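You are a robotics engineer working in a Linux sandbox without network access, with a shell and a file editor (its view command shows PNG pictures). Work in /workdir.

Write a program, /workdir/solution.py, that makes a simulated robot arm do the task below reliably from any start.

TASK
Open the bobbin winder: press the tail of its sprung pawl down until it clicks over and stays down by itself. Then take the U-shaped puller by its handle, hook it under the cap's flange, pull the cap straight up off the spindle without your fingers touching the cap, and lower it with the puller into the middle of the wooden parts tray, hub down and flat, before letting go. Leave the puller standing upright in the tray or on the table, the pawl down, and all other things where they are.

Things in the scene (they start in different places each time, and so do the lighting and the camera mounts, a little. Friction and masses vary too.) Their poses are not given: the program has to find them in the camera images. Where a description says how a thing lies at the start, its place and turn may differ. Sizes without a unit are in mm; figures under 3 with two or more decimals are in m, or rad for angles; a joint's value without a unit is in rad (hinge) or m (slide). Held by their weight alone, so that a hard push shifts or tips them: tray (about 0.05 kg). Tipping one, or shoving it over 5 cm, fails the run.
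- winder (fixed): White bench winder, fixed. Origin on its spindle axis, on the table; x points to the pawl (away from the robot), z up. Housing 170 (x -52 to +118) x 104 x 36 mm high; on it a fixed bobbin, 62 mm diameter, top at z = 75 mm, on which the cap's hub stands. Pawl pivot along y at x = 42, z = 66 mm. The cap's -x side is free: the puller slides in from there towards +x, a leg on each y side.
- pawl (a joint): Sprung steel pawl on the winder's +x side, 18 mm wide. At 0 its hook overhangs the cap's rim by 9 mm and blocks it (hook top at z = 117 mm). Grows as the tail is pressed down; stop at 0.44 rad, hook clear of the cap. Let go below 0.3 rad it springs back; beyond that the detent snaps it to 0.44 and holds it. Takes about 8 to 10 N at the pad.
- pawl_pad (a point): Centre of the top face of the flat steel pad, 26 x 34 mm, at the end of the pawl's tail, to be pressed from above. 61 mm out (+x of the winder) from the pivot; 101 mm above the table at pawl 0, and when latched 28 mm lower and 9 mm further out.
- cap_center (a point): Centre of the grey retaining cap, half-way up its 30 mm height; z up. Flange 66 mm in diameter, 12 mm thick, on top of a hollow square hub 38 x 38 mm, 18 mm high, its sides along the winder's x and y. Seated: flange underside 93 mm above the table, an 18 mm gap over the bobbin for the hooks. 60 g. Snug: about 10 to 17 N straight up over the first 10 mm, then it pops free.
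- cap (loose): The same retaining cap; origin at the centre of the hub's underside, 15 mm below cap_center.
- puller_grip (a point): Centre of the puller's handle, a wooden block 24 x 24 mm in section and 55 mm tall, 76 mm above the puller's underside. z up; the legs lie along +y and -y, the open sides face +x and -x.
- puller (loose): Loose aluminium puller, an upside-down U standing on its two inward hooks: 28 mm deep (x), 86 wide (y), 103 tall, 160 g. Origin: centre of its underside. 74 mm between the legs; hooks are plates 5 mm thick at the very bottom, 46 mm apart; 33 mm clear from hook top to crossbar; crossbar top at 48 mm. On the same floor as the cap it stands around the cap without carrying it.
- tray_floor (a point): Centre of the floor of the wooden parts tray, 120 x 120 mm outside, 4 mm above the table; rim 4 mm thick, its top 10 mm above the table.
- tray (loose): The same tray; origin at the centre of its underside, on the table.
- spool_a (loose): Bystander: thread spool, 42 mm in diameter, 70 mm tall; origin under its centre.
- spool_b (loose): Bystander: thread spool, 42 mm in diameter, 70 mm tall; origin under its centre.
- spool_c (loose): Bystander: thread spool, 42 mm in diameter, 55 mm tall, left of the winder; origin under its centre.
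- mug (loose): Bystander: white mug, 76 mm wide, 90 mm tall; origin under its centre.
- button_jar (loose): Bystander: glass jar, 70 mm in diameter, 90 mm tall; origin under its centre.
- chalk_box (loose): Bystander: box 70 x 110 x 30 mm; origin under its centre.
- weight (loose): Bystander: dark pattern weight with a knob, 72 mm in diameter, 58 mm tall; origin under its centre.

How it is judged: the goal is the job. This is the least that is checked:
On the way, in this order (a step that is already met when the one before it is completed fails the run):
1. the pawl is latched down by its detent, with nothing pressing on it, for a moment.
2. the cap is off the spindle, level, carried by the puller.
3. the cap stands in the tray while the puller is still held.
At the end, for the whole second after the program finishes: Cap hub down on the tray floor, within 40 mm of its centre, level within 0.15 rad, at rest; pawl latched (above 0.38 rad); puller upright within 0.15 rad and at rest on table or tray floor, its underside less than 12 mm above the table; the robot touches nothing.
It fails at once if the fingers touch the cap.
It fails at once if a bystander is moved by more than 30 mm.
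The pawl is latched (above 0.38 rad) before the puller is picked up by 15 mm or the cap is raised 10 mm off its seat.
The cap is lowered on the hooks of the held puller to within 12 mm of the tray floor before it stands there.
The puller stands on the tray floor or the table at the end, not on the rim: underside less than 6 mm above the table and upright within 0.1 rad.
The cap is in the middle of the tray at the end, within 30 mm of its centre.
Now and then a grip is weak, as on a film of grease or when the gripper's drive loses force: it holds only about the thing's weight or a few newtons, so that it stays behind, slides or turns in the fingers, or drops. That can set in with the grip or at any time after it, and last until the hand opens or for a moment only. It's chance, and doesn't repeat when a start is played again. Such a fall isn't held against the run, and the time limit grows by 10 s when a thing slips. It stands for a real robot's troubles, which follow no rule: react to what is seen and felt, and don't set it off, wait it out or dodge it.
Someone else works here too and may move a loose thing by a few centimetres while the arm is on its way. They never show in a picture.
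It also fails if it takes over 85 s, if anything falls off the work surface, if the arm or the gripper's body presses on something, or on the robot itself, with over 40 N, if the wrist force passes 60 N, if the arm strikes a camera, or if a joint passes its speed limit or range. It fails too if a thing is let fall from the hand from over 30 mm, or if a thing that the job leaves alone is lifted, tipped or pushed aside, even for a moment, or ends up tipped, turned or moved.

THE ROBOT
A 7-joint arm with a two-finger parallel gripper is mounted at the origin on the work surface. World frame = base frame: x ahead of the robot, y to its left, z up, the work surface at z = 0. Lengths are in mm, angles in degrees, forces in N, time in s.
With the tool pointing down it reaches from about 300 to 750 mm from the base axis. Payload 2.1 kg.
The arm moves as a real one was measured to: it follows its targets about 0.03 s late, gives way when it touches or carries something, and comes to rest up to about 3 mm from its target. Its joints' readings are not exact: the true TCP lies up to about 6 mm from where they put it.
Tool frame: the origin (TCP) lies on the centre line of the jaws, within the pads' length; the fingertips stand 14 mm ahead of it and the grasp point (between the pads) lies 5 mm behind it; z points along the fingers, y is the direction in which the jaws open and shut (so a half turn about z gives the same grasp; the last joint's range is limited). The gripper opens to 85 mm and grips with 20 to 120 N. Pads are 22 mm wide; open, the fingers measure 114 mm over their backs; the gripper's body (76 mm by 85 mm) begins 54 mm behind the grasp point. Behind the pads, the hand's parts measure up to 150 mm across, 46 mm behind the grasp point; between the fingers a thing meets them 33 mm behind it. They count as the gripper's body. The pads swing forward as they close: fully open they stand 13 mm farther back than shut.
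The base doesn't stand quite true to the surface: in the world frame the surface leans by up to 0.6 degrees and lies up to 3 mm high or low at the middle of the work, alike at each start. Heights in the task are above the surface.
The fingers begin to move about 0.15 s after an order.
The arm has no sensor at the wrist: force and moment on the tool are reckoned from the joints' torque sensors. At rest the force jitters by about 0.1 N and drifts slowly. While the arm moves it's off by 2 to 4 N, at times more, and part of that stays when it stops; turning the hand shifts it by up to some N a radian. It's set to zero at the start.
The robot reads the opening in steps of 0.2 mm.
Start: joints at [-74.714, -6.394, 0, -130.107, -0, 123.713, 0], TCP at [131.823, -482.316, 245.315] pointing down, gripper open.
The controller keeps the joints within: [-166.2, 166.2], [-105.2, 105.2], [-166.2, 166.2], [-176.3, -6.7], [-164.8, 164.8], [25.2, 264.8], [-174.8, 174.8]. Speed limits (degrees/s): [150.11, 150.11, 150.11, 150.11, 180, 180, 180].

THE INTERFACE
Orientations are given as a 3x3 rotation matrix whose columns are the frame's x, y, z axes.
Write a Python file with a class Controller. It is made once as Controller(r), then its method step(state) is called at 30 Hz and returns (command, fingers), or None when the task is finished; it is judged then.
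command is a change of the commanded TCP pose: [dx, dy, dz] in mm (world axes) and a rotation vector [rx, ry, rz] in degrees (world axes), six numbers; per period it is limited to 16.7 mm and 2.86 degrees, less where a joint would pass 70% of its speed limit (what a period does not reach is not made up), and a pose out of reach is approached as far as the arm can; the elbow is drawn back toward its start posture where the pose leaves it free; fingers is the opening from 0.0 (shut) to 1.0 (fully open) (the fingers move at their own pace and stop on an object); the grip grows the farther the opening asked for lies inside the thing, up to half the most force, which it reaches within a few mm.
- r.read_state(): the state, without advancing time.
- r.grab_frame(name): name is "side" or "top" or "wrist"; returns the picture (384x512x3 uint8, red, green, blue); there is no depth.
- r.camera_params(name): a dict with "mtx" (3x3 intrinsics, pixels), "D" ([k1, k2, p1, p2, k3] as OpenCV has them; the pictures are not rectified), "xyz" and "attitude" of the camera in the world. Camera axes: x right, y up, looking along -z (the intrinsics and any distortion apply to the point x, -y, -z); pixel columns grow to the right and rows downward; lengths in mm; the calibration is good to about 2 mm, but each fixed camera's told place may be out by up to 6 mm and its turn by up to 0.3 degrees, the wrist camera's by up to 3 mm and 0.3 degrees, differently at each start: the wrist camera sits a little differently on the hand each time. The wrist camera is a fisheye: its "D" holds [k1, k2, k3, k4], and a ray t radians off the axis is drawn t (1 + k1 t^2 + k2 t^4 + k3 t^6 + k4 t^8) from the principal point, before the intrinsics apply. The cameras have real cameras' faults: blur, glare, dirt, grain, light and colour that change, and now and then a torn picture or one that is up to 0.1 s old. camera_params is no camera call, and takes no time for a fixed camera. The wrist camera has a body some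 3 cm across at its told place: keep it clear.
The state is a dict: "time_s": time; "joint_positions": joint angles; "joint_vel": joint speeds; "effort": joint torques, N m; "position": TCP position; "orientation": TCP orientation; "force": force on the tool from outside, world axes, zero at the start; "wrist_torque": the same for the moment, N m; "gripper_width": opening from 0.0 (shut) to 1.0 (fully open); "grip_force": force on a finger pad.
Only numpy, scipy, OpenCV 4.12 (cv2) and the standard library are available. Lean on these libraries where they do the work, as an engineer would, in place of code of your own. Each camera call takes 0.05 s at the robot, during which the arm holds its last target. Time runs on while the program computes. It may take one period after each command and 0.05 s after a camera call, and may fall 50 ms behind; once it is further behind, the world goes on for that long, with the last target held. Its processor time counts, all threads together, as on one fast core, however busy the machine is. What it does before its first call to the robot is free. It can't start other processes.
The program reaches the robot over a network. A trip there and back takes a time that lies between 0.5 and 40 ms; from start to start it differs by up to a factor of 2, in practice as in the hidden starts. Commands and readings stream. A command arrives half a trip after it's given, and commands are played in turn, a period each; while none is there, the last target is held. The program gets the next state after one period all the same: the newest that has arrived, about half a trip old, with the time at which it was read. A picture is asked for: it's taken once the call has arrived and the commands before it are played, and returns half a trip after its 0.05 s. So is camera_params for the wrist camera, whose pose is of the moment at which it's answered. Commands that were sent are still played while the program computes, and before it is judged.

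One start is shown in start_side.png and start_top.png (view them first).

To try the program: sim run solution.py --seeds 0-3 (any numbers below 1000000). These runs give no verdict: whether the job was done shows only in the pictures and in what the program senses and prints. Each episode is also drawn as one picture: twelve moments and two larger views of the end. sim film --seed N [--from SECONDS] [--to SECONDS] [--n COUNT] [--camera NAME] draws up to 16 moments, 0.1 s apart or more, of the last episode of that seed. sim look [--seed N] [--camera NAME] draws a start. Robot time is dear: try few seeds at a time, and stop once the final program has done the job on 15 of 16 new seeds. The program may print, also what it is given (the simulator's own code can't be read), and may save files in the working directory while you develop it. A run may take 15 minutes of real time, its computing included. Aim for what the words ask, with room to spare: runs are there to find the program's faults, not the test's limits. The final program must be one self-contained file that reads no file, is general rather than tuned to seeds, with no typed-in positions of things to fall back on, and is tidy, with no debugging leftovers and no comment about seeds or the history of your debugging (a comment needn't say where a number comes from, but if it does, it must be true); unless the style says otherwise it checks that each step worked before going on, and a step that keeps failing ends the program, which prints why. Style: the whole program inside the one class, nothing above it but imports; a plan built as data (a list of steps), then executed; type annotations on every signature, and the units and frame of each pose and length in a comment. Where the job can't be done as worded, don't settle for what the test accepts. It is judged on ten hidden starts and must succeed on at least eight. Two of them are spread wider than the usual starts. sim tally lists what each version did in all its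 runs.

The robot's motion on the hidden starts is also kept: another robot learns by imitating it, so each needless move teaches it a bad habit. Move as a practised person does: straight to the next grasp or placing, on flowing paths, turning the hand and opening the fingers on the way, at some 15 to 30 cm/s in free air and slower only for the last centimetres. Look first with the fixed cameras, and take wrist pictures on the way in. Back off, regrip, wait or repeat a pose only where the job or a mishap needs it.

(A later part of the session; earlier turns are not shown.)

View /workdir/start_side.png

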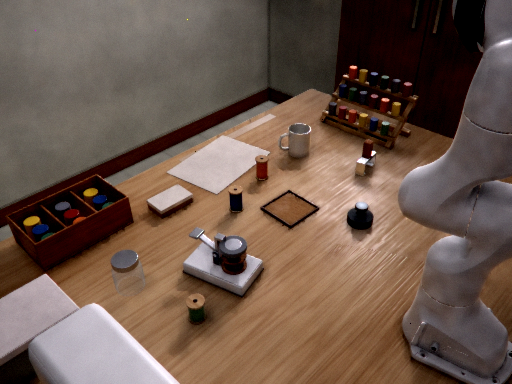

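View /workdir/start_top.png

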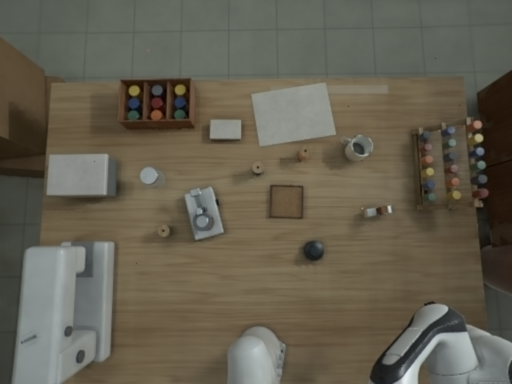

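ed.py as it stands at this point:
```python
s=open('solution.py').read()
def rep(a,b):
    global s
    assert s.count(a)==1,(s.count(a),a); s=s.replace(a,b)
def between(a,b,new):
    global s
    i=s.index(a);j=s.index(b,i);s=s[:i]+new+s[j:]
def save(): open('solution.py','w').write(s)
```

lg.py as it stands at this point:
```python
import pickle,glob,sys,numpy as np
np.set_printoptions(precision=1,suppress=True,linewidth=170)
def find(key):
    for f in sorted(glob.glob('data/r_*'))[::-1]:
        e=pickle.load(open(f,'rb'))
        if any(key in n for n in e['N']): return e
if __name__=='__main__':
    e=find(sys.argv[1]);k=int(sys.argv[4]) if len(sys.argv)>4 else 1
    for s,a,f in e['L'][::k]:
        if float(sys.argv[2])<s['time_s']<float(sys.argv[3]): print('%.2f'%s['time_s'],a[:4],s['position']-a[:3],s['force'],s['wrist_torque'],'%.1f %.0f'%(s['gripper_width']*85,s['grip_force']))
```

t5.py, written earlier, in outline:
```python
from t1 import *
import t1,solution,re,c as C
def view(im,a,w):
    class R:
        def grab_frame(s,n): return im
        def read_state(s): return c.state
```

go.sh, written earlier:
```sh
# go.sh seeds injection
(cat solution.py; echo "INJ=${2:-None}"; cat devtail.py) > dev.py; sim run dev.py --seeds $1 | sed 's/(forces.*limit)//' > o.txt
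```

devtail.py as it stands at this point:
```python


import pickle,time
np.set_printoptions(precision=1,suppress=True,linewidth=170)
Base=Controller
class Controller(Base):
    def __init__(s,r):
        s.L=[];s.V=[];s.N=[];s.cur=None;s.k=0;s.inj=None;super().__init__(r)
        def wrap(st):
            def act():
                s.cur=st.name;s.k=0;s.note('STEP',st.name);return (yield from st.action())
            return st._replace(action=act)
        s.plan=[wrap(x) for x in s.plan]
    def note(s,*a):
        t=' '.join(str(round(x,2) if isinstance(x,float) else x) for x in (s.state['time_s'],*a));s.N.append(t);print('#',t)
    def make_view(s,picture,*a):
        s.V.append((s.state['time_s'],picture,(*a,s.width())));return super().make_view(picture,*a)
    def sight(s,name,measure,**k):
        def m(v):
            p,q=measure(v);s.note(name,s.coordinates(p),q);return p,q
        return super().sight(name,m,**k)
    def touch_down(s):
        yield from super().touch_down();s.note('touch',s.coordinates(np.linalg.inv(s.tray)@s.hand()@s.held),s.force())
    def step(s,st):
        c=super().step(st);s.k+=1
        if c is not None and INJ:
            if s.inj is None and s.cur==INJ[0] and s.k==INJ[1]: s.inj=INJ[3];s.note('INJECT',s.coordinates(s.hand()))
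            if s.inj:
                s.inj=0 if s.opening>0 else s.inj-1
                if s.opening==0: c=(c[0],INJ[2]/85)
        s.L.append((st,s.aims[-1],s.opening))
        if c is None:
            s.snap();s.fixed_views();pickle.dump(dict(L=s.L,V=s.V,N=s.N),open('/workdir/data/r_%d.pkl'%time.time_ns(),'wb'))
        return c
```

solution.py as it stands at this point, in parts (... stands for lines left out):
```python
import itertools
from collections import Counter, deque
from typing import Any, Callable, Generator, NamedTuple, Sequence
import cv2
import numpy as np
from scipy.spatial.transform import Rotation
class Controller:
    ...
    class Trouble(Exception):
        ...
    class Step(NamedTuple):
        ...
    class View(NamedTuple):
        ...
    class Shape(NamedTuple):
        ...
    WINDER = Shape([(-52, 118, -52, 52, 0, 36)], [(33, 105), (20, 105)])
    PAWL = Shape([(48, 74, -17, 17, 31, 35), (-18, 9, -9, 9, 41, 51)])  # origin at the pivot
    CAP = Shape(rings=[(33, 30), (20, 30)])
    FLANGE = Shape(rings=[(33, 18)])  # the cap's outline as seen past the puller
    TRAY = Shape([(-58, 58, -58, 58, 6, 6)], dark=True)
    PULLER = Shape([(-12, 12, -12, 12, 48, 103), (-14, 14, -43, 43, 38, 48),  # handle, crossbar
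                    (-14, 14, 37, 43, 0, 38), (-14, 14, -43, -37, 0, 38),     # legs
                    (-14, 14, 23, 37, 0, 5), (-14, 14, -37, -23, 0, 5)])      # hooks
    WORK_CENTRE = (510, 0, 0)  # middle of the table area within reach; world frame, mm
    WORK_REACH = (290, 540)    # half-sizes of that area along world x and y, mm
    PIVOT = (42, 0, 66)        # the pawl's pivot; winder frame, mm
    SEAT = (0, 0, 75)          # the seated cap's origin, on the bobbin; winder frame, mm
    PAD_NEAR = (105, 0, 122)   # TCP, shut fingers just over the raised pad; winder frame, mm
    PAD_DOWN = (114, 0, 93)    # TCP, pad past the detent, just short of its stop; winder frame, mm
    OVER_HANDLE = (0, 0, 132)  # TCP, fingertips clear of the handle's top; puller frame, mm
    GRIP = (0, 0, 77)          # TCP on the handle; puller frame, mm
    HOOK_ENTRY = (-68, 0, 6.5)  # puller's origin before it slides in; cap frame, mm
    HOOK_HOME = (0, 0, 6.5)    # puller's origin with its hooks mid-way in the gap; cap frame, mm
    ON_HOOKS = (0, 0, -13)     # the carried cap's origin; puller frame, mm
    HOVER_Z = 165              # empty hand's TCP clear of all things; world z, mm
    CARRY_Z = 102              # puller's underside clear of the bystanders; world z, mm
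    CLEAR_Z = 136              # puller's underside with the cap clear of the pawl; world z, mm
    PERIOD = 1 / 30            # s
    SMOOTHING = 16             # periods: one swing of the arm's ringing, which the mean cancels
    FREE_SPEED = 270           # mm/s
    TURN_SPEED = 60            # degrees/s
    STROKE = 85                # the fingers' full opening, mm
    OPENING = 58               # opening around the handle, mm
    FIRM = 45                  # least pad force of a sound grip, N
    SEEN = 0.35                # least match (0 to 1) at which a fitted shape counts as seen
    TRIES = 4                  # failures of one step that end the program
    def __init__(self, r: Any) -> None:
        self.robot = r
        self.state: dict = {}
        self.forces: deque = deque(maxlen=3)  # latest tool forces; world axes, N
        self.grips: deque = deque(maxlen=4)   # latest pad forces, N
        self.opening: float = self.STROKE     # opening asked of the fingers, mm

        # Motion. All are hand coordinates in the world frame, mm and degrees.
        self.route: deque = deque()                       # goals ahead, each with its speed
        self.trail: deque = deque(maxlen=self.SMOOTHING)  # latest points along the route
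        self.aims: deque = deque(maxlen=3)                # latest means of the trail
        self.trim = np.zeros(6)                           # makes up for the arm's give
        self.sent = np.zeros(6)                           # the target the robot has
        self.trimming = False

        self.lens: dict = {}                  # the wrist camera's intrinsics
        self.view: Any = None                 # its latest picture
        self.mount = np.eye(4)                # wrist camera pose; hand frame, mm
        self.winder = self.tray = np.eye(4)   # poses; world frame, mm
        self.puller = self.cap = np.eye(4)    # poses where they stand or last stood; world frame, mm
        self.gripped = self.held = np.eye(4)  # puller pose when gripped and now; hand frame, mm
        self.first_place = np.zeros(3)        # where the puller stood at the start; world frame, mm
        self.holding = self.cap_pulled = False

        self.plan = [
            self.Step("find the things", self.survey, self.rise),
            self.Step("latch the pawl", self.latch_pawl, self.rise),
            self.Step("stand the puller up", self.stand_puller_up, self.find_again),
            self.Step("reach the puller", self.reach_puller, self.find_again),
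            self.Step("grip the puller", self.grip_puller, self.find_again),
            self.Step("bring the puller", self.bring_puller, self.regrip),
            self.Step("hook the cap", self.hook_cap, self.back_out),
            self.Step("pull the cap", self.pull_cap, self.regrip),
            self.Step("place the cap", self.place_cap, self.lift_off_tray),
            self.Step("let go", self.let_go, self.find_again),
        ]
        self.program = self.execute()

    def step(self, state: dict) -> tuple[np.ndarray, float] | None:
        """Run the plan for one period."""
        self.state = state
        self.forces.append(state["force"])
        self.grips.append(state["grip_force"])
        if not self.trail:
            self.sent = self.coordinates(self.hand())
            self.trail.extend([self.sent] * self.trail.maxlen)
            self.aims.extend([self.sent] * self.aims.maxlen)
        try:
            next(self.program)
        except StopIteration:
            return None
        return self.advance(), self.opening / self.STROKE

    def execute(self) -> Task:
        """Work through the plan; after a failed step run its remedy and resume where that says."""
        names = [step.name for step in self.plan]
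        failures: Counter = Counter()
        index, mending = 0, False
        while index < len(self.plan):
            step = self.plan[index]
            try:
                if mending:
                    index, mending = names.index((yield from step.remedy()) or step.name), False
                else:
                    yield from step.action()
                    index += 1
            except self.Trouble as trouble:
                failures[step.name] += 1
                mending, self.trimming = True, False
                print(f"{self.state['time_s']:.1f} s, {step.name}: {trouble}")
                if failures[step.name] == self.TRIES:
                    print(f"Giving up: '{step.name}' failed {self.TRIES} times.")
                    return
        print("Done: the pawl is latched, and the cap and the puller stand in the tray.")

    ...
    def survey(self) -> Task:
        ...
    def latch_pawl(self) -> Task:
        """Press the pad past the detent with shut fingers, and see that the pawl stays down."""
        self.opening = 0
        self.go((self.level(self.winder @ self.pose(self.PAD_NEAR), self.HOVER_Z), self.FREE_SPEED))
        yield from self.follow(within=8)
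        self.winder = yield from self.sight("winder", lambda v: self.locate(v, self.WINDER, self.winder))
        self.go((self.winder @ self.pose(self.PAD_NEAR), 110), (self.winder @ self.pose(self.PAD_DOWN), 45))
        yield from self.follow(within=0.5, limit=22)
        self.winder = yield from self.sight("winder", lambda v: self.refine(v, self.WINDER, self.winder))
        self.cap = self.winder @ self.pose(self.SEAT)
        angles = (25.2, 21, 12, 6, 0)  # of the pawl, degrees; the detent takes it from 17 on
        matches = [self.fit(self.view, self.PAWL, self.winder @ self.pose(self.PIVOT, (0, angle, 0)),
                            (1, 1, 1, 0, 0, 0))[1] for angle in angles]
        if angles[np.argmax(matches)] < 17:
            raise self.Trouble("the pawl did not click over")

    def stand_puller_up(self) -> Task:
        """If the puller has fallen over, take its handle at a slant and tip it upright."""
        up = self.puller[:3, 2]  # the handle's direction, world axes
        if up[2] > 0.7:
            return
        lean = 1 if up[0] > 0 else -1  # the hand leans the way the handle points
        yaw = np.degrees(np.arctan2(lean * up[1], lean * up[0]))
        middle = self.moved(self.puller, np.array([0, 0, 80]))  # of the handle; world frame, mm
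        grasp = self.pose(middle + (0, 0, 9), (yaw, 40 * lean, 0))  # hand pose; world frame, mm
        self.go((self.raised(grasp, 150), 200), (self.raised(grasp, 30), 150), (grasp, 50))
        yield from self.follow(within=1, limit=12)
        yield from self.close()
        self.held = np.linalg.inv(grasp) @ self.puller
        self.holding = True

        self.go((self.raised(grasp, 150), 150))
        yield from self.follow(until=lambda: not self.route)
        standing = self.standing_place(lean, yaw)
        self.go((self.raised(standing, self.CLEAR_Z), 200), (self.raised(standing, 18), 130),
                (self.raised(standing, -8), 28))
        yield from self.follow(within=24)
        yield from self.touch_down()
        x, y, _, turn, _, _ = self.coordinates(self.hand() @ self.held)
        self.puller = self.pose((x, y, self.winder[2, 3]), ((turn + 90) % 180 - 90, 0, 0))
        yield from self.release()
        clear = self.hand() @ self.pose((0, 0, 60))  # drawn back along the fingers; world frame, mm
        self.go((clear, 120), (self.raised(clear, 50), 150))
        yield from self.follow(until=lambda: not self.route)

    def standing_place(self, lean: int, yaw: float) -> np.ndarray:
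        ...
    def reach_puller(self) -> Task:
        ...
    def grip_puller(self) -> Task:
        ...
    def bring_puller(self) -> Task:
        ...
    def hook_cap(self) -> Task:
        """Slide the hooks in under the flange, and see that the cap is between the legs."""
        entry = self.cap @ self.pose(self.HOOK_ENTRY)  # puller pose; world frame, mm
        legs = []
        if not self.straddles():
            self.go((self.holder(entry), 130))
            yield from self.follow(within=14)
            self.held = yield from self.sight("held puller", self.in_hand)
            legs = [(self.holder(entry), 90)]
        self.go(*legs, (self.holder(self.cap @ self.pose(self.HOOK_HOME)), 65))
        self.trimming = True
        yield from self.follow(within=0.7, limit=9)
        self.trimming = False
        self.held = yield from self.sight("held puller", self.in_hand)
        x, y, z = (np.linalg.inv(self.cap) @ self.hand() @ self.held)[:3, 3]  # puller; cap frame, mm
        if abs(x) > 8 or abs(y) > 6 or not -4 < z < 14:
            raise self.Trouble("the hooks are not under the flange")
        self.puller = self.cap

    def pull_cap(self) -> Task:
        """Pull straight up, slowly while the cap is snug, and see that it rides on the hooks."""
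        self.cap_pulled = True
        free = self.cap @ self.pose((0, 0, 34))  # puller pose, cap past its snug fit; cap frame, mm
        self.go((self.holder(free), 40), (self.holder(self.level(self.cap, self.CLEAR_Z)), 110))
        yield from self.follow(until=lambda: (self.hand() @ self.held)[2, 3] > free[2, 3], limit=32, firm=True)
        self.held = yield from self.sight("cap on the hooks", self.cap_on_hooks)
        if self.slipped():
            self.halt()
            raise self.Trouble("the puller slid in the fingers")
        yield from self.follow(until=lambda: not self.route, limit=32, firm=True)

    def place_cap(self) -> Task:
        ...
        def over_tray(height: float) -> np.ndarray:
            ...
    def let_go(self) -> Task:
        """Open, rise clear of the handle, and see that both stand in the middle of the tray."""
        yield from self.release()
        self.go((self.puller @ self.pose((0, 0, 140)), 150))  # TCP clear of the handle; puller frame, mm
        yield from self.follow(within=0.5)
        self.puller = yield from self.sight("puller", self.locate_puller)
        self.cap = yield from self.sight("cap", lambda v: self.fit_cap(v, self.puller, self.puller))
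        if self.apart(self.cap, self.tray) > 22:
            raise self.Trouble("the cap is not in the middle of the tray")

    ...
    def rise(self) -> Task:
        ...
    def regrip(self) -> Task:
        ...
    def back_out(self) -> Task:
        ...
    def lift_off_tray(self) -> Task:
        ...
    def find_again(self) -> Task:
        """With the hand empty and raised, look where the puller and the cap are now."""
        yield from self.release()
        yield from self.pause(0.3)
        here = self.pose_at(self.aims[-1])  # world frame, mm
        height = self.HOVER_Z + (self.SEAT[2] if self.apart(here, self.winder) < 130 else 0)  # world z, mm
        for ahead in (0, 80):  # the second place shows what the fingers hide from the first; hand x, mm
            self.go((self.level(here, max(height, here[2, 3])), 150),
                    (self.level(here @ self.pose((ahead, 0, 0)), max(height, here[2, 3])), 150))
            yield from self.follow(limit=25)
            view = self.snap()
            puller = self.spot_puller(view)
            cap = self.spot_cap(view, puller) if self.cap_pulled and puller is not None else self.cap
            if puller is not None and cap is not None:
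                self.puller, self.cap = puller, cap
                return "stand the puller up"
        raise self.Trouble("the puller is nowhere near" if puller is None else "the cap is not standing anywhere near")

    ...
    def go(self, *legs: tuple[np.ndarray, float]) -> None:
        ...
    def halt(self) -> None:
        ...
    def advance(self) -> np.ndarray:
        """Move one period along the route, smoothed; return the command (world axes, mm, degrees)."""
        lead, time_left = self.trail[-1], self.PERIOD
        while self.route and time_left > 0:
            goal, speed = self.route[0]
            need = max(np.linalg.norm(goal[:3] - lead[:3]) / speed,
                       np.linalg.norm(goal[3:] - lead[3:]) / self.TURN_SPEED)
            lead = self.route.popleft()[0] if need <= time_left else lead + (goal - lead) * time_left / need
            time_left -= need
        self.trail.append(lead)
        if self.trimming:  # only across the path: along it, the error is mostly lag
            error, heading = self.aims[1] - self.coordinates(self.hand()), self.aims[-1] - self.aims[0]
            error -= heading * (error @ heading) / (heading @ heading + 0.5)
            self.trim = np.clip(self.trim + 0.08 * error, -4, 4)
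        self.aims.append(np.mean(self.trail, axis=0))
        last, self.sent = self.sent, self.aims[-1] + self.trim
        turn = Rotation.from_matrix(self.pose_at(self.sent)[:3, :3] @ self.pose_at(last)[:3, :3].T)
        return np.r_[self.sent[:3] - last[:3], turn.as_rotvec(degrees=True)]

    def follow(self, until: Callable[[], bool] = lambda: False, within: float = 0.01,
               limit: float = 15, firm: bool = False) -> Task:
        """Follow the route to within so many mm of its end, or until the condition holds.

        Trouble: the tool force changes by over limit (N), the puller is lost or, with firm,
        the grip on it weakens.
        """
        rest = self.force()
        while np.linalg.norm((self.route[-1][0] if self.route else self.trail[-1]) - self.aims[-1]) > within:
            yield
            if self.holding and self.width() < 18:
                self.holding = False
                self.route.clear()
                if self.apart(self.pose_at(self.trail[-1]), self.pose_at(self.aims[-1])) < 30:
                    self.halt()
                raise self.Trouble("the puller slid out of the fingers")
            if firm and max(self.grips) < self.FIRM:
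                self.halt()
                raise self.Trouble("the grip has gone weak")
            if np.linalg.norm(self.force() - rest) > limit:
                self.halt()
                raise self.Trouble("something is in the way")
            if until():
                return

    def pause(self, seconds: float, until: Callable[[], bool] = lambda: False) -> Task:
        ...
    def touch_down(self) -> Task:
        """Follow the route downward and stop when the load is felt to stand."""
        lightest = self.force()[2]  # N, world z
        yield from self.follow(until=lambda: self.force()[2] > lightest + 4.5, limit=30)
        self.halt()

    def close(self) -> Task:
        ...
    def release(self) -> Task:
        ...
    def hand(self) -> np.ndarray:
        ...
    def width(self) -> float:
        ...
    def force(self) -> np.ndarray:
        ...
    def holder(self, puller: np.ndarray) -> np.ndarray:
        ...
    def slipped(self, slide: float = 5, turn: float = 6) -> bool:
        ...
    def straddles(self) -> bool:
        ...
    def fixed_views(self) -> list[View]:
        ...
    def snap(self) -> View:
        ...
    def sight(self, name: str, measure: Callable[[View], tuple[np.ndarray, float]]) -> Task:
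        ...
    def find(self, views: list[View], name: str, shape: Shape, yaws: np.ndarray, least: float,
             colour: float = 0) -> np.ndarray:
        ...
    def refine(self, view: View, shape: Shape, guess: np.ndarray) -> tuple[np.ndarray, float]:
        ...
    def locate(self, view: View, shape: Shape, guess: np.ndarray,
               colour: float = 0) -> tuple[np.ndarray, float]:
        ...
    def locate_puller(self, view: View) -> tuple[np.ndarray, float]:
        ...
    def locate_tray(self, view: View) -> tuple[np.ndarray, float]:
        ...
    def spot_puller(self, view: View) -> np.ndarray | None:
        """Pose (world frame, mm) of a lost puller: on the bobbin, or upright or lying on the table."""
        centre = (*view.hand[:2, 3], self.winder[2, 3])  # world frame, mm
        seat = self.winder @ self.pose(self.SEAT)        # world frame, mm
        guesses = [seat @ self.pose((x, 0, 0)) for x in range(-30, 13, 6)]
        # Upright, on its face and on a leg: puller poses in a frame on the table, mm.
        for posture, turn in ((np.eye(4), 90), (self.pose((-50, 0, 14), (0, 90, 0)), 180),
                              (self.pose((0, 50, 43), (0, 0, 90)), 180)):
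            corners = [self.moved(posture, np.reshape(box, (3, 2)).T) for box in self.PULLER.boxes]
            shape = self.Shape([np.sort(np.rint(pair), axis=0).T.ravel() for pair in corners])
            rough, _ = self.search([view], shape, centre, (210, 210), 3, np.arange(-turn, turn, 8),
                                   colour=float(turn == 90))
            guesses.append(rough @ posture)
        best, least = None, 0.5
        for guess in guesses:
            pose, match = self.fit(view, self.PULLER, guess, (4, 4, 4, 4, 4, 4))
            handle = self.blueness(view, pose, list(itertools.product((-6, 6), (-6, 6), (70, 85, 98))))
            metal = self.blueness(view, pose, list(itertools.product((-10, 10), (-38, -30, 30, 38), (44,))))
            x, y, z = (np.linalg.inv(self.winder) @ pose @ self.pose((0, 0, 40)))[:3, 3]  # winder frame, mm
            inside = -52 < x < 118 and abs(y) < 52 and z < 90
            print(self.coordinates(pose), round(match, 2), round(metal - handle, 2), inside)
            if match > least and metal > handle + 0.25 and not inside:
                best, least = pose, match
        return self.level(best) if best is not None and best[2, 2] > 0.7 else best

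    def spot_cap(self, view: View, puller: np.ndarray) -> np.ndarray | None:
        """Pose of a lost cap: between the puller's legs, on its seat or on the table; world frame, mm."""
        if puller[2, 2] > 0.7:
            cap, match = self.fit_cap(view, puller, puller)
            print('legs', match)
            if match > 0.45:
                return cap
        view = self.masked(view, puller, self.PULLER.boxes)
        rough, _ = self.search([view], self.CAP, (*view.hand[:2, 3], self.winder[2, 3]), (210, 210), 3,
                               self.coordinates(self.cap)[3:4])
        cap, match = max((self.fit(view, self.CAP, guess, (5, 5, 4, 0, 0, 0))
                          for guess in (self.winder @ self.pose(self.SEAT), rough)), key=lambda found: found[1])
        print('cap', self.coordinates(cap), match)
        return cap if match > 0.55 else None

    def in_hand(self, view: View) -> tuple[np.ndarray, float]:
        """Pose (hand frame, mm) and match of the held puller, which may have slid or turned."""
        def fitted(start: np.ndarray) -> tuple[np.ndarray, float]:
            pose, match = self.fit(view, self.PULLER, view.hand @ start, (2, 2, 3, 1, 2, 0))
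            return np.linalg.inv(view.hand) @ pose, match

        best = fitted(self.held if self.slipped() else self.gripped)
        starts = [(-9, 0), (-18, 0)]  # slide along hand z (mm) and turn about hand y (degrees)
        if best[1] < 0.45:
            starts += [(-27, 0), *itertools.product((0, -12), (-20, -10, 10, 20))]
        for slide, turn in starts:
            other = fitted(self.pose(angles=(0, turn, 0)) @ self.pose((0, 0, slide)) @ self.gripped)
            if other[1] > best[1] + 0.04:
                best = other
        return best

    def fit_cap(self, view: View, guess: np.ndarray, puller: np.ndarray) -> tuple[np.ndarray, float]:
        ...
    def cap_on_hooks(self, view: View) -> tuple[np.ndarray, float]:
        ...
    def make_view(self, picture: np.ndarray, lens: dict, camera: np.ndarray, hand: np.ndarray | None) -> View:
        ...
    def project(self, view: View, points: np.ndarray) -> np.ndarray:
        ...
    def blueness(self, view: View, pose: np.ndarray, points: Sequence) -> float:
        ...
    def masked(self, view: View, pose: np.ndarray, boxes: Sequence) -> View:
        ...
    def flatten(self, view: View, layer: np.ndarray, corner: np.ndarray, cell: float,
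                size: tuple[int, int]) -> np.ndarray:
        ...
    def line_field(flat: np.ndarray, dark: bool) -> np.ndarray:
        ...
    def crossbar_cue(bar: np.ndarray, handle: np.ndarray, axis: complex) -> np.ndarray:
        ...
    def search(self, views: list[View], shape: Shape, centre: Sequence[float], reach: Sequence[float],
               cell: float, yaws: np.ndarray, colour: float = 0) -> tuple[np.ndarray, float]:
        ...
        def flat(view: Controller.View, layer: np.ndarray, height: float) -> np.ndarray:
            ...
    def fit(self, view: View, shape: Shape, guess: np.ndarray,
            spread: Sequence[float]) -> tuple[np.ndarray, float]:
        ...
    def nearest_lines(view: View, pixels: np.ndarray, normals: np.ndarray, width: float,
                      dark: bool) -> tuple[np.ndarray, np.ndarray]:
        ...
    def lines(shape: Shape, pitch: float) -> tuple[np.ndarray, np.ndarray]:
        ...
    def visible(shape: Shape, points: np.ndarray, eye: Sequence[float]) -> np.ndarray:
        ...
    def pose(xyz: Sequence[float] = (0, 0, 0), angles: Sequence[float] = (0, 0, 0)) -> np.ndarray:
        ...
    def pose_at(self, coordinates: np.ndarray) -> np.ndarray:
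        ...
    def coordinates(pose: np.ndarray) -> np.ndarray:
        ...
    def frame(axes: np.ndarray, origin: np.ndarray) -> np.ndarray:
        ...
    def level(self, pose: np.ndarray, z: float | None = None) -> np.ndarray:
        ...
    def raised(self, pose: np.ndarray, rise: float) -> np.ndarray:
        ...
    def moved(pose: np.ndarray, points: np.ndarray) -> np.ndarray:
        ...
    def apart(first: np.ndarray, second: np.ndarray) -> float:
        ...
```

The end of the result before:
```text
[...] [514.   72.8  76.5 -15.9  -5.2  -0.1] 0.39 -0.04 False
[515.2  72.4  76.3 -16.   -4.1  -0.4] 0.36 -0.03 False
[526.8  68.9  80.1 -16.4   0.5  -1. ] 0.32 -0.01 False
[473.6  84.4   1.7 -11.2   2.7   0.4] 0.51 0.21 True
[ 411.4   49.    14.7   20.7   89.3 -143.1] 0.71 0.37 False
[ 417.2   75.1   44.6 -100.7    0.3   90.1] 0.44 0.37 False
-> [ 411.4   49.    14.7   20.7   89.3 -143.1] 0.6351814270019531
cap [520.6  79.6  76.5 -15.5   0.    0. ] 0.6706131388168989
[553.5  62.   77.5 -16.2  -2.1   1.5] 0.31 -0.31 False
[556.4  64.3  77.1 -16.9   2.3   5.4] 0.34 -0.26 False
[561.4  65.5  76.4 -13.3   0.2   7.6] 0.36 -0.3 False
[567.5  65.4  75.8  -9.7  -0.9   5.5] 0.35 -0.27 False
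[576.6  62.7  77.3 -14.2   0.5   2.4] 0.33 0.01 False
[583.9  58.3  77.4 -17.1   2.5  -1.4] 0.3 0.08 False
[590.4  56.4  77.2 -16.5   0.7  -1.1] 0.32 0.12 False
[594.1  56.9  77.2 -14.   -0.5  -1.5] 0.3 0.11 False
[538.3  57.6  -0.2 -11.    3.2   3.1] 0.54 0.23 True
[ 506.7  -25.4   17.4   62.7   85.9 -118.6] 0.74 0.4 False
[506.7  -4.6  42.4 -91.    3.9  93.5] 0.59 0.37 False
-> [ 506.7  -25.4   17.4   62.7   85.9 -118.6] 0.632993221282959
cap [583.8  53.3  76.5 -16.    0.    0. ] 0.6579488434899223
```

```bash
cd /workdir; python3 - <<'E'
from ed import *
rep("            print(self.coordinates(pose), round(match, 2), round(metal - handle, 2), inside)\n","")
between("    def spot_cap(","    def in_hand(",'''    def spot_cap(self, view: View, puller: np.ndarray) -> np.ndarray | None:
        """Pose of a lost cap: between the puller's legs, on its seat or on the table; world frame, mm."""
        seat = self.winder @ self.pose(self.SEAT)
        if puller[2, 2] > 0.7:
            cap, match = self.fit_cap(view, puller, puller)
            if self.apart(puller, seat) < 35 or match > 0.45:
                return seat if self.apart(puller, seat) < 35 else cap
        view = self.masked(view, puller, self.PULLER.boxes)
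        if self.fit(view, self.CAP, seat, (2, 2, 4, 0, 0, 0))[1] > 0.55:
            return seat
        rough, _ = self.search([view], self.CAP, (*view.hand[:2, 3], self.winder[2, 3]), (210, 210), 3,
                               self.coordinates(self.cap)[3:4])
        cap, match = self.fit(view, self.CAP, rough, (5, 5, 2, 0, 0, 0))
        return cap if match > 0.55 else None

''')
save()
E
cat >> devtail.py <<'E'
    def spot_puller(s,v):
        p=super().spot_puller(v);s.note('spot puller',p is not None and s.coordinates(p));return p
    def spot_cap(s,v,q):
        p=super().spot_cap(v,q);s.note('spot cap',p is not None and s.coordinates(p));return p
    def standing_place(s,*a):
        p=super().standing_place(*a);s.note('standing',s.coordinates(p));return p
E
sed -i 's/^import pickle,time/import pickle,time,warnings;warnings.simplefilter("ignore")/' devtail.py
sh go.sh 20-21 "('bring the puller',38,25,8)"; grep -v "winder\|held\|hooks" o.txt | cut -c1-200;  sh go.sh 23 "('bring the puller',38,25,8)"; grep -v "winder\|held\|hooks" o.txt | cut -c1-200
```

```text
seed 20: ran (33.3 s, 2.92 s of it while the program computed)
  peaks : {'wrist_N': 7.2, 'joint_speed': 0.28}; upsets: ['puller was moved 26 mm at 1.6 s']
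  printed:
    # 0.0 STEP find the things
    # 0.44 STEP latch the pawl
    # 4.93 STEP stand the puller up
    # 4.93 STEP reach the puller
    # 7.32 puller [ 448.4 -322.7   -1.   -15.9    0.     0. ] 0.62
    # 7.94 puller [ 449.1 -322.5   -2.6  -15.8    0.     0. ] 0.68
    # 7.94 STEP grip the puller
    # 9.26 STEP bring the puller
    9.5 s, bring the puller: the grip has gone weak
    # 10.28 touch [-204.5 -124.7   -1.9  -23.    -0.1    0.1] [-3.9 -2.6  2. ]
    # 10.52 puller [ 449.9 -322.5   -0.4  -15.5    0.     0. ] 0.69
    # 10.52 STEP grip the puller
    # 11.2 STEP bring the puller
    # 12.54 INJECT [ 433.3 -220.5  178.5  -10.     0.9    0.1]
    13.0 s, bring the puller: the puller slid out of the fingers
    # 14.68 spot puller False
    # 16.39 spot puller False
    16.4 s, bring the puller: the puller is nowhere near
    # 17.43 spot puller False
    # 19.18 spot puller [ 416.3 -147.    -3.4  -11.1    0.     0. ]
    # 19.18 STEP stand the puller up
    # 19.18 STEP reach the puller
    # 21.02 puller [ 418.6 -145.7   -4.2  -10.4    0.     0. ] 0.63
    # 21.6 puller [ 417.6 -146.3   -5.5   -9.2    0.     0. ] 0.64
    # 21.6 STEP grip the puller
    # 22.85 STEP bring the puller
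    # 24.06 STEP hook the cap
    # 26.28 STEP pull the cap
    # 27.36 STEP place the cap
    # 29.19 tray [ 639.2 -163.3   -1.9    5.5    0.     0. ] 0.65
    # 30.57 touch [ 0.1 -0.   6.2 -4.6  0.1 -0.1] [-6.  -4.9  7.3]
    # 30.57 STEP let go
    # 31.73 puller [ 639.8 -163.4    4.6   -0.6    0.     0. ] 0.6
    # 31.73 cap [ 641.  -163.5    4.6   -0.6    0.     0. ] 0.62
    Done: the pawl is latched, and the cap and the puller stand in the tray.
seed 21: ran (39.04 s, 0.91 s of it while the program computed)
  peaks : {'wrist_N': 6.84, 'joint_speed': 0.69}
  printed:
    # 0.0 STEP find the things
    # 0.44 STEP latch the pawl
    # 5.13 STEP stand the puller up
    # 5.13 STEP reach the puller
    # 6.88 puller [ 645.  -219.7   -1.8   17.     0.     0. ] 0.6
    # 7.47 puller [ 646.3 -216.8   -2.4   14.1    0.     0. ] 0.66
    # 7.47 STEP grip the puller
    # 8.72 STEP bring the puller
    # 10.07 INJECT [ 589.7 -132.6  177.9    3.1    0.3    0.1]
    # 10.47 STEP hook the cap
    10.6 s, hook the cap: the puller slid out of the fingers
    # 12.23 spot puller [ 488.6  -49.8   17.4 -124.2   87.5  116.4]
    # 12.23 STEP stand the puller up
    # 17.19 standing [ 636.2 -222.4   80.7 -120.6   50.     0. ]
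    # 20.89 touch [171.5 -78.3   1.4  69.1   1.    0.1] [ 0.7 -0.1  4.9]
    # 22.02 STEP reach the puller
    # 26.06 puller [ 639.2 -216.7   -2.2   64.1    0.     0. ] 0.64
    # 26.64 puller [ 638.9 -216.2   -3.2   63.5    0.     0. ] 0.65
    # 26.64 STEP grip the puller
    # 27.93 STEP bring the puller
    # 29.98 STEP hook the cap
    # 32.23 STEP pull the cap
    # 33.27 STEP place the cap
    # 34.8 tray [ 494.2 -123.2   -1.    -9.9    0.     0. ] 0.82
    # 36.31 touch [-0.1 -0.7  3.1 -6.1  0.1 -0.3] [-0.8  1.   4.1]
    # 36.31 STEP let go
    # 37.48 puller [ 493.9 -124.2    2.8  -16.5    0.     0. ] 0.68
    # 37.48 cap [ 494.9 -125.2    2.8  -16.5    0.     0. ] 0.81
    Done: the pawl is latched, and the cap and the puller stand in the tray.
seed 20 drawn, picture: /workdir/pics/film_53_20.png
seed 21 drawn, picture: /workdir/pics/film_53_21.png
2 run
seed 23: ran (28.36 s, 2.61 s of it while the program computed)
  peaks : {'wrist_N': 30.18, 'joint_speed': 0.77}; upsets: ['puller was moved 27 mm at 1.9 s']
  printed:
    # 0.0 STEP find the things
    # 0.42 STEP latch the pawl
    # 4.97 STEP stand the puller up
    # 4.97 STEP reach the puller
    # 6.63 puller [ 526.  -112.8    0.7  -24.6    0.     0. ] 0.53
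    # 7.29 puller [ 526.3 -113.2   -1.   -23.4    0.     0. ] 0.62
    # 7.29 STEP grip the puller
    # 8.65 STEP bring the puller
    # 10.01 INJECT [470.2 -27.3 178.9 -18.8   0.5  -0.2]
    # 10.04 STEP hook the cap
    10.5 s, hook the cap: the puller slid out of the fingers
    # 12.24 spot puller [413.6  52.8  14.9 -74.1  88.5 122.4]
    # 12.24 STEP stand the puller up
    15.9 s, stand the puller up: the fingers did not close on the handle
    # 18.02 spot puller [ 413.7   52.3   16.8   29.9   88.6 -132.9]
    # 18.02 STEP stand the puller up
    20.7 s, stand the puller up: something is in the way
    # 22.36 spot puller False
    # 23.92 spot puller [ 415.5   53.3   16.8   37.8   89.  -124.7]
    # 23.92 STEP stand the puller up
    26.2 s, stand the puller up: something is in the way
    26.9 s, stand the puller up: something is in the way
    Giving up: 'stand the puller up' failed 4 times.
seed 23 drawn, picture: /workdir/pics/film_54_23.png
1 run
```

```bash
cd /workdir; sim film --seed 23 --from 12 --to 21 --n 12 --camera side; python3 lg.py "413.6  52.8" 12.2 21 6; cat > t9.py <<'E'
from lg import *
import cv2
e=find("416.3 -147");w=[v for v in e['V'] if 14<v[0]<19.3];print([(v[0],v[2][2][:3,3]) for v in w])
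cv2.imwrite('a.png',np.hstack([cv2.resize(v[1][90:290,146:366,::-1],None,fx=2,fy=2,interpolation=cv2.INTER_CUBIC) for v in w]))
E
python3 t9.py; ls -t pics | head -1
```

View /workdir/a.png

View /workdir/pics/film_54_23.png

```text
picture: /workdir/pics/part_0_23.png
13.03 [446.   94.8 237.9 -15.4] [ 3.7 -0.4  1.7] [-3.3  4.7 -0.4] [-0.2 -0.   0.9] 58.0 0
13.22 [430.2  92.  228.5 -15.6] [10.9  0.5  5.6] [-2.   4.3  1. ] [ 0.  -0.1  0.8] 58.0 0
13.43 [401.7  87.  211.5 -15.8] [14.6  2.9  9.5] [-3.1  3.2  0.5] [-0.   0.1  0.9] 58.0 0
13.62 [368.9  81.2 191.  -16.2] [11.6  3.8  8.8] [-4.   4.1 -1.2] [-0.1  0.6  0.8] 58.0 0
13.82 [346.7  77.3 167.5 -16.4] [21.9  3.  27.3] [-2.1  4.2  1.3] [0.  0.5 0.7] 58.0 0
14.03 [337.2  75.6 140.3 -16.5] [22.4  4.6 37.7] [-3.6  3.1  1.6] [0.3 0.5 0.7] 58.0 0
14.22 [336.9  75.5 110.4 -16.5] [15.1  2.8 35.7] [-5.   4.7 -0.5] [0.2 0.7 0.9] 58.0 0
14.43 [336.9  75.5  81.  -16.5] [17.5  2.  35.9] [-3.7  4.4  0.7] [0.2 0.6 0.9] 58.0 0
14.62 [336.9  75.5  57.9 -16.5] [18.1  2.6 32.3] [-3.4  5.2  0.5] [0.3 0.6 0.8] 58.0 0
14.82 [336.9  75.5  42.2 -16.5] [18.3  3.2 30.5] [-2.8  4.3 -0.1] [0.1 0.7 0.7] 58.0 0
15.03 [336.9  75.5  32.3 -16.5] [18.8  3.2 29.4] [-2.4  4.  -0.3] [0.1 0.7 0.6] 58.0 0
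15.22 [336.9  75.5  25.8 -16.5] [18.7  3.2 28.1] [-2.4  4.5 -0. ] [0.1 0.7 0.6] 58.0 0
15.43 [336.9  75.5  22.9 -16.5] [19.   3.3 26.8] [-2.8  4.7  0.8] [0.3 0.6 0.7] 58.0 0
15.62 [336.9  75.5  22.8 -16.5] [19.1  3.4 26.3] [-3.   5.   0.8] [0.3 0.6 0.7] 48.5 0
15.82 [336.9  75.5  22.8 -16.5] [19.1  3.4 26.3] [-3.1  4.9  0.7] [0.2 0.6 0.8] 18.7 0
16.02 [336.9  75.5  22.8 -16.5] [19.1  3.4 26.4] [-3.   4.9  0.7] [0.2 0.6 0.7] 0.5 0
16.23 [336.9  75.5  22.8 -16.5] [19.2  3.5 26.4] [-3.   4.9  0.8] [0.2 0.6 0.7] 29.3 0
16.43 [336.9  75.5  22.8 -16.5] [19.2  3.5 26.4] [-2.9  4.9  0.8] [0.2 0.6 0.7] 57.6 0
16.62 [336.9  75.5  24.7 -16.5] [19.2  3.4 24.5] [-3.1  5.   0.6] [0.2 0.6 0.7] 58.0 0
16.82 [336.9  75.5  36.9 -16.5] [19.1  5.5 17.4] [-3.5  4.7 -1.9] [0.  0.7 0.7] 58.0 0
17.02 [336.9  75.5  60.3 -16.5] [22.7  4.5 13.8] [-2.7  4.9 -0. ] [-0.1  0.5  0.8] 58.0 0
17.23 [336.9  75.5  90.3 -16.5] [20.5  4.4 -4.4] [-4.1  4.7 -1. ] [-0.   0.5  0.9] 58.0 0
17.43 [336.9  75.5 120.3 -16.5] [ 22.7   3.4 -19.6] [-3.7  4.5 -1.6] [-0.1  0.4  0.8] 58.0 0
17.62 [336.9  75.5 146.3 -16.5] [ 21.1   3.3 -19.1] [-2.9  4.5  0.1] [-0.1  0.3  0.8] 58.0 0
17.82 [336.9  75.5 161.2 -16.5] [ 22.1   2.  -13.9] [-4.2  4.   0.4] [-0.  0.  1.] 58.0 0
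18.02 [336.9  75.5 165.  -16.5] [ 22.4   2.8 -11. ] [-4.7  4.  -0.2] [-0.1  0.   1.1] 58.0 0
18.82 [336.9  75.5 165.8 -16.5] [ 23.5   4.2 -10.7] [-3.3  3.8 -0.3] [-0.1  0.   0.9] 58.0 0
19.02 [337.   75.6 167.7 -16.7] [ 23.2   4.8 -10.5] [-4.   5.1 -0.5] [-0.1  0.2  1. ] 58.0 0
19.23 [337.1  75.7 170.5 -16.9] [22.9  5.6 -9.7] [-2.7  3.5  0.1] [0.  0.4 0.7] 58.0 0
19.43 [337.2  75.8 168.2 -17. ] [21.3  3.7 -6.4] [-2.5  3.9  0. ] [-0.1  0.5  0.8] 58.0 0
19.62 [337.3  75.9 153.6 -17.1] [18.9  1.8 -1. ] [-3.7  3.9 -0.4] [0.2 0.8 0.7] 58.0 0
19.82 [337.3  75.9 127.  -17.2] [19.3  1.9  5.4] [-4.1  4.2  0.7] [0.2 0.7 0.8] 58.0 0
20.02 [337.3  75.9  97.  -17.2] [20.1  2.   3.3] [-3.   4.6  0. ] [0.3 0.8 0.8] 58.0 0
20.23 [337.3  75.9  70.1 -17.2] [20.   2.   2.2] [-4.4  4.6 -0.9] [0.1 0.8 0.9] 58.0 0
20.43 [337.3  75.9  50.8 -17.2] [20.8  2.2 -0.8] [-3.8  3.9  0.8] [0.4 0.7 0.9] 58.0 0
20.62 [337.3  75.9  38.7 -17.2] [20.8  3.  -2.9] [-4.7  4.5  1.1] [0.4 0.7 1. ] 58.0 0
20.82 [337.3  75.9  37.  -17.2] [24.4  3.5 -3.1] [-7.4  4.2 13.1] [ 0. -1.  1.] 58.0 5
[(14.675, array([395.2, -14.8, 239.7])), (16.3917, array([474.6, -14.1, 239.8])), (17.4333, array([474.8, -14.1, 239.8])), (19.175, array([554.5, -13.5, 239.9]))]
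part_0_23.png
```

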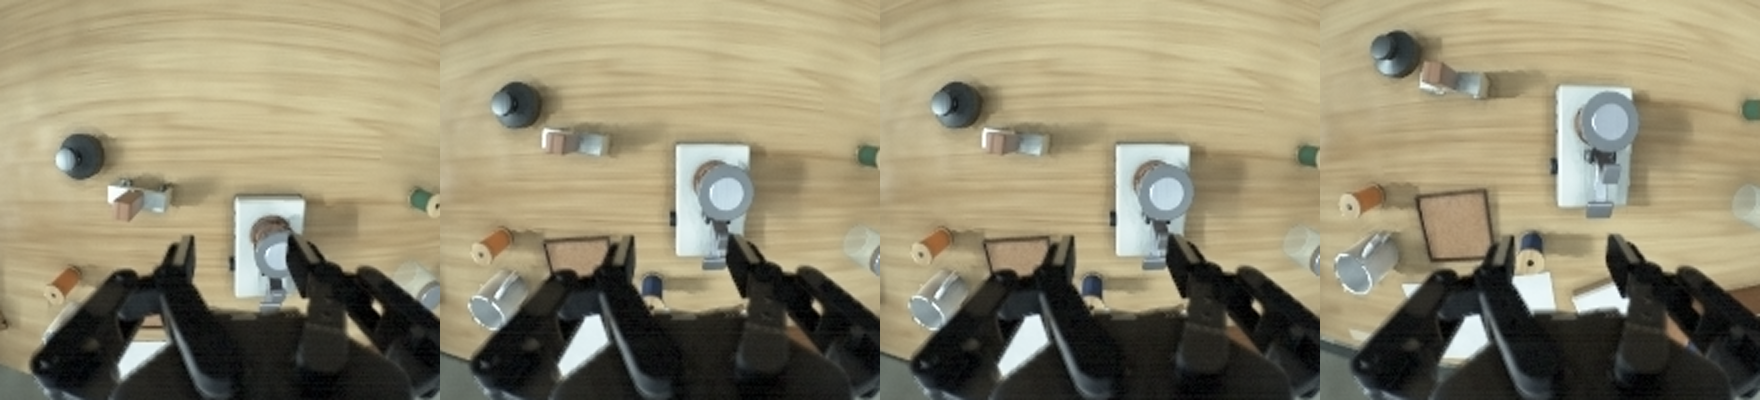

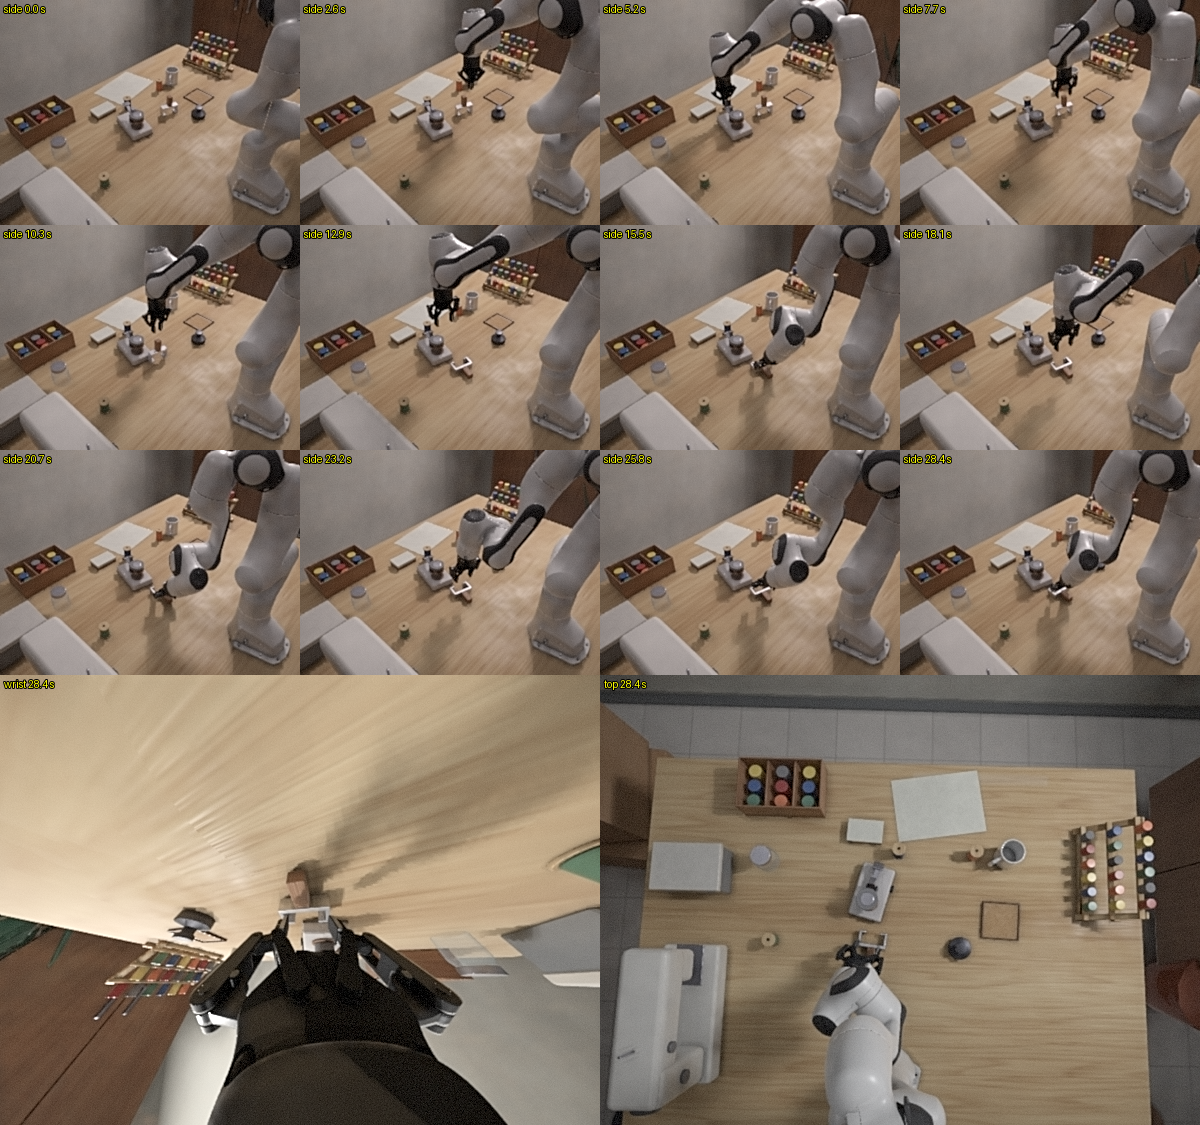

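```bash
cd /workdir; python3 - <<'E'
from ed import *
between("        if self.trimming:  #","        self.aims.append",'''        if self.trimming:
            error, heading = self.aims[1] - self.coordinates(self.hand()), self.aims[-1] - self.aims[0]
            error[3:] = (error[3:] + 180) % 360 - 180
            lag = np.clip(error @ heading / (heading @ heading + 0.1), -1, 1)  # along the path; not to be trimmed
            self.trim = self.trim + 0.06 * (error - lag * heading)
''')
rep("# makes up for the arm's give","# makes up for give and unreached commands")
rep("""        self.trimming = True
        yield from self.follow(within=0.7, limit=9)
        self.trimming = False
""","""        yield from self.follow(within=0.7, limit=9)
""")
rep("mending, self.trimming = True, False","mending = True")
rep("""        try:
            next(self.program)""","""        self.trimming = False
        try:
            next(self.program)""")
rep("""limit: float = 15, firm: bool = False) -> Task:""","""limit: float = 15, firm: bool = False, contact: bool = False) -> Task:""")
rep("""        the grip on it weakens.
""","""        the grip on it weakens. With contact the arm is left to give way.
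""")
rep("""> within:
            yield
""","""> within:
            self.trimming = not contact
            yield
""")
rep("within=0.5, limit=22)","within=0.5, limit=22, contact=True)")
rep("> free[2, 3], limit=32, firm=True)","> free[2, 3],\n                               limit=32, firm=True, contact=True)")
rep("lightest + 4.5, limit=30)","lightest + 4.5, limit=30, contact=True)")
rep("(self.raised(grasp, 150), 200), (self.raised(grasp, 30), 150)","(self.level(grasp, self.HOVER_Z), 200), (self.raised(grasp, 30), 130)")
rep("self.go((self.raised(grasp, 150), 150))","self.go((self.raised(grasp, 30), 100), (self.level(grasp, self.HOVER_Z), 130))")
rep("""        yield from self.release()
        yield from self.pause(0.3)
        here = self.pose_at(self.aims[-1])  # world frame, mm
""","""        here = self.hand()  # world frame, mm
        yield from self.release()
""")
rep("""            self.go((self.level(here, max(height, here[2, 3])), 150),
                    (self.level(here @ self.pose((ahead, 0, 0)), max(height, here[2, 3])), 150))
""","""            above = self.level(here, max(height, here[2, 3]))  # world frame, mm
            self.go((above, 150), (above @ self.pose((ahead, 0, 0)), 150))
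""")
between("        # Upright, on its face","            corners = [","""        # Upright, on its face and on a leg: puller poses in a frame on the table, mm.
        for posture, turn, colour in ((np.eye(4), 90, 0), (np.eye(4), 90, 1),
                                      (self.pose((-50, 0, 14), (0, 90, 0)), 180, 0),
                                      (self.pose((0, 50, 43), (0, 0, 90)), 180, 0)):
""")
rep("""np.arange(-turn, turn, 8),
                                   colour=float(turn == 90))""","np.arange(-turn, turn, 8), colour)")
rep("(-38, -30, 30, 38), (44,)","(-40, -34, 34, 40), (44,)")
save()
E
cat > t9.py <<'E'
from t5 import *
from lg import find
e=find("416.3 -147");c.winder=c.pose_at(list(notes(e,' winder ['))[1][1])
f0=c.fit
def fit(*a):
    p,m=f0(*a)
    if abs(p[1,3]+147)<40: print('   ',c.coordinates(a[2]),c.coordinates(p),round(m,2),round(c.blueness(a[0], p, [(x,y,44) for x in(-10,10) for y in(-40,-34,34,40)])-c.blueness(a[0],p,[(x,y,z) for x in(-6,6) for y in(-6,6) for z in(70,85,98)]),2))
    return p,m
c.fit=fit
for _,im,a in [v for v in e['V'] if 14<v[0]<19.3]:
    p=c.spot_puller(view(im,a,a[3]));print(p is not None and c.coordinates(p))
E
python3 t9.py 2>/dev/null
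```

```text
False
    [ 417.6 -149.1   -0.3  -10.     0.     0. ] [ 420.6 -148.2   -2.4   -9.    -2.3    1.2] 0.68 0.2
    [ 614.1 -166.1   13.7 -172.    90.     0. ] [ 614.3 -168.2   13.9 -152.6   87.6   22.7] 0.35 -0.02
False
    [ 417.8 -149.1   -0.3  -10.     0.     0. ] [ 420.6 -148.2   -2.2   -9.2   -2.2    1.1] 0.71 0.2
    [ 614.3 -166.2   13.7 -172.    90.     0. ] [ 614.7 -168.1   14.2 -144.7   88.5   30.9] 0.36 -0.01
False
    [ 413.5 -145.5   -0.3  -18.     0.     0. ] [ 411.5 -146.1   -3.2  -17.9    3.2    0.4] 0.63 0.19
    [ 419.5 -145.5   -0.3  -10.     0.     0. ] [ 416.2 -146.9   -3.4  -11.1    0.1    0.9] 0.64 0.24
    [ 618.3 -170.8   13.7  -84.    90.     0. ] [ 619.8 -171.9   13.5   49.3   84.2  135.1] 0.4 -0.1
False
```

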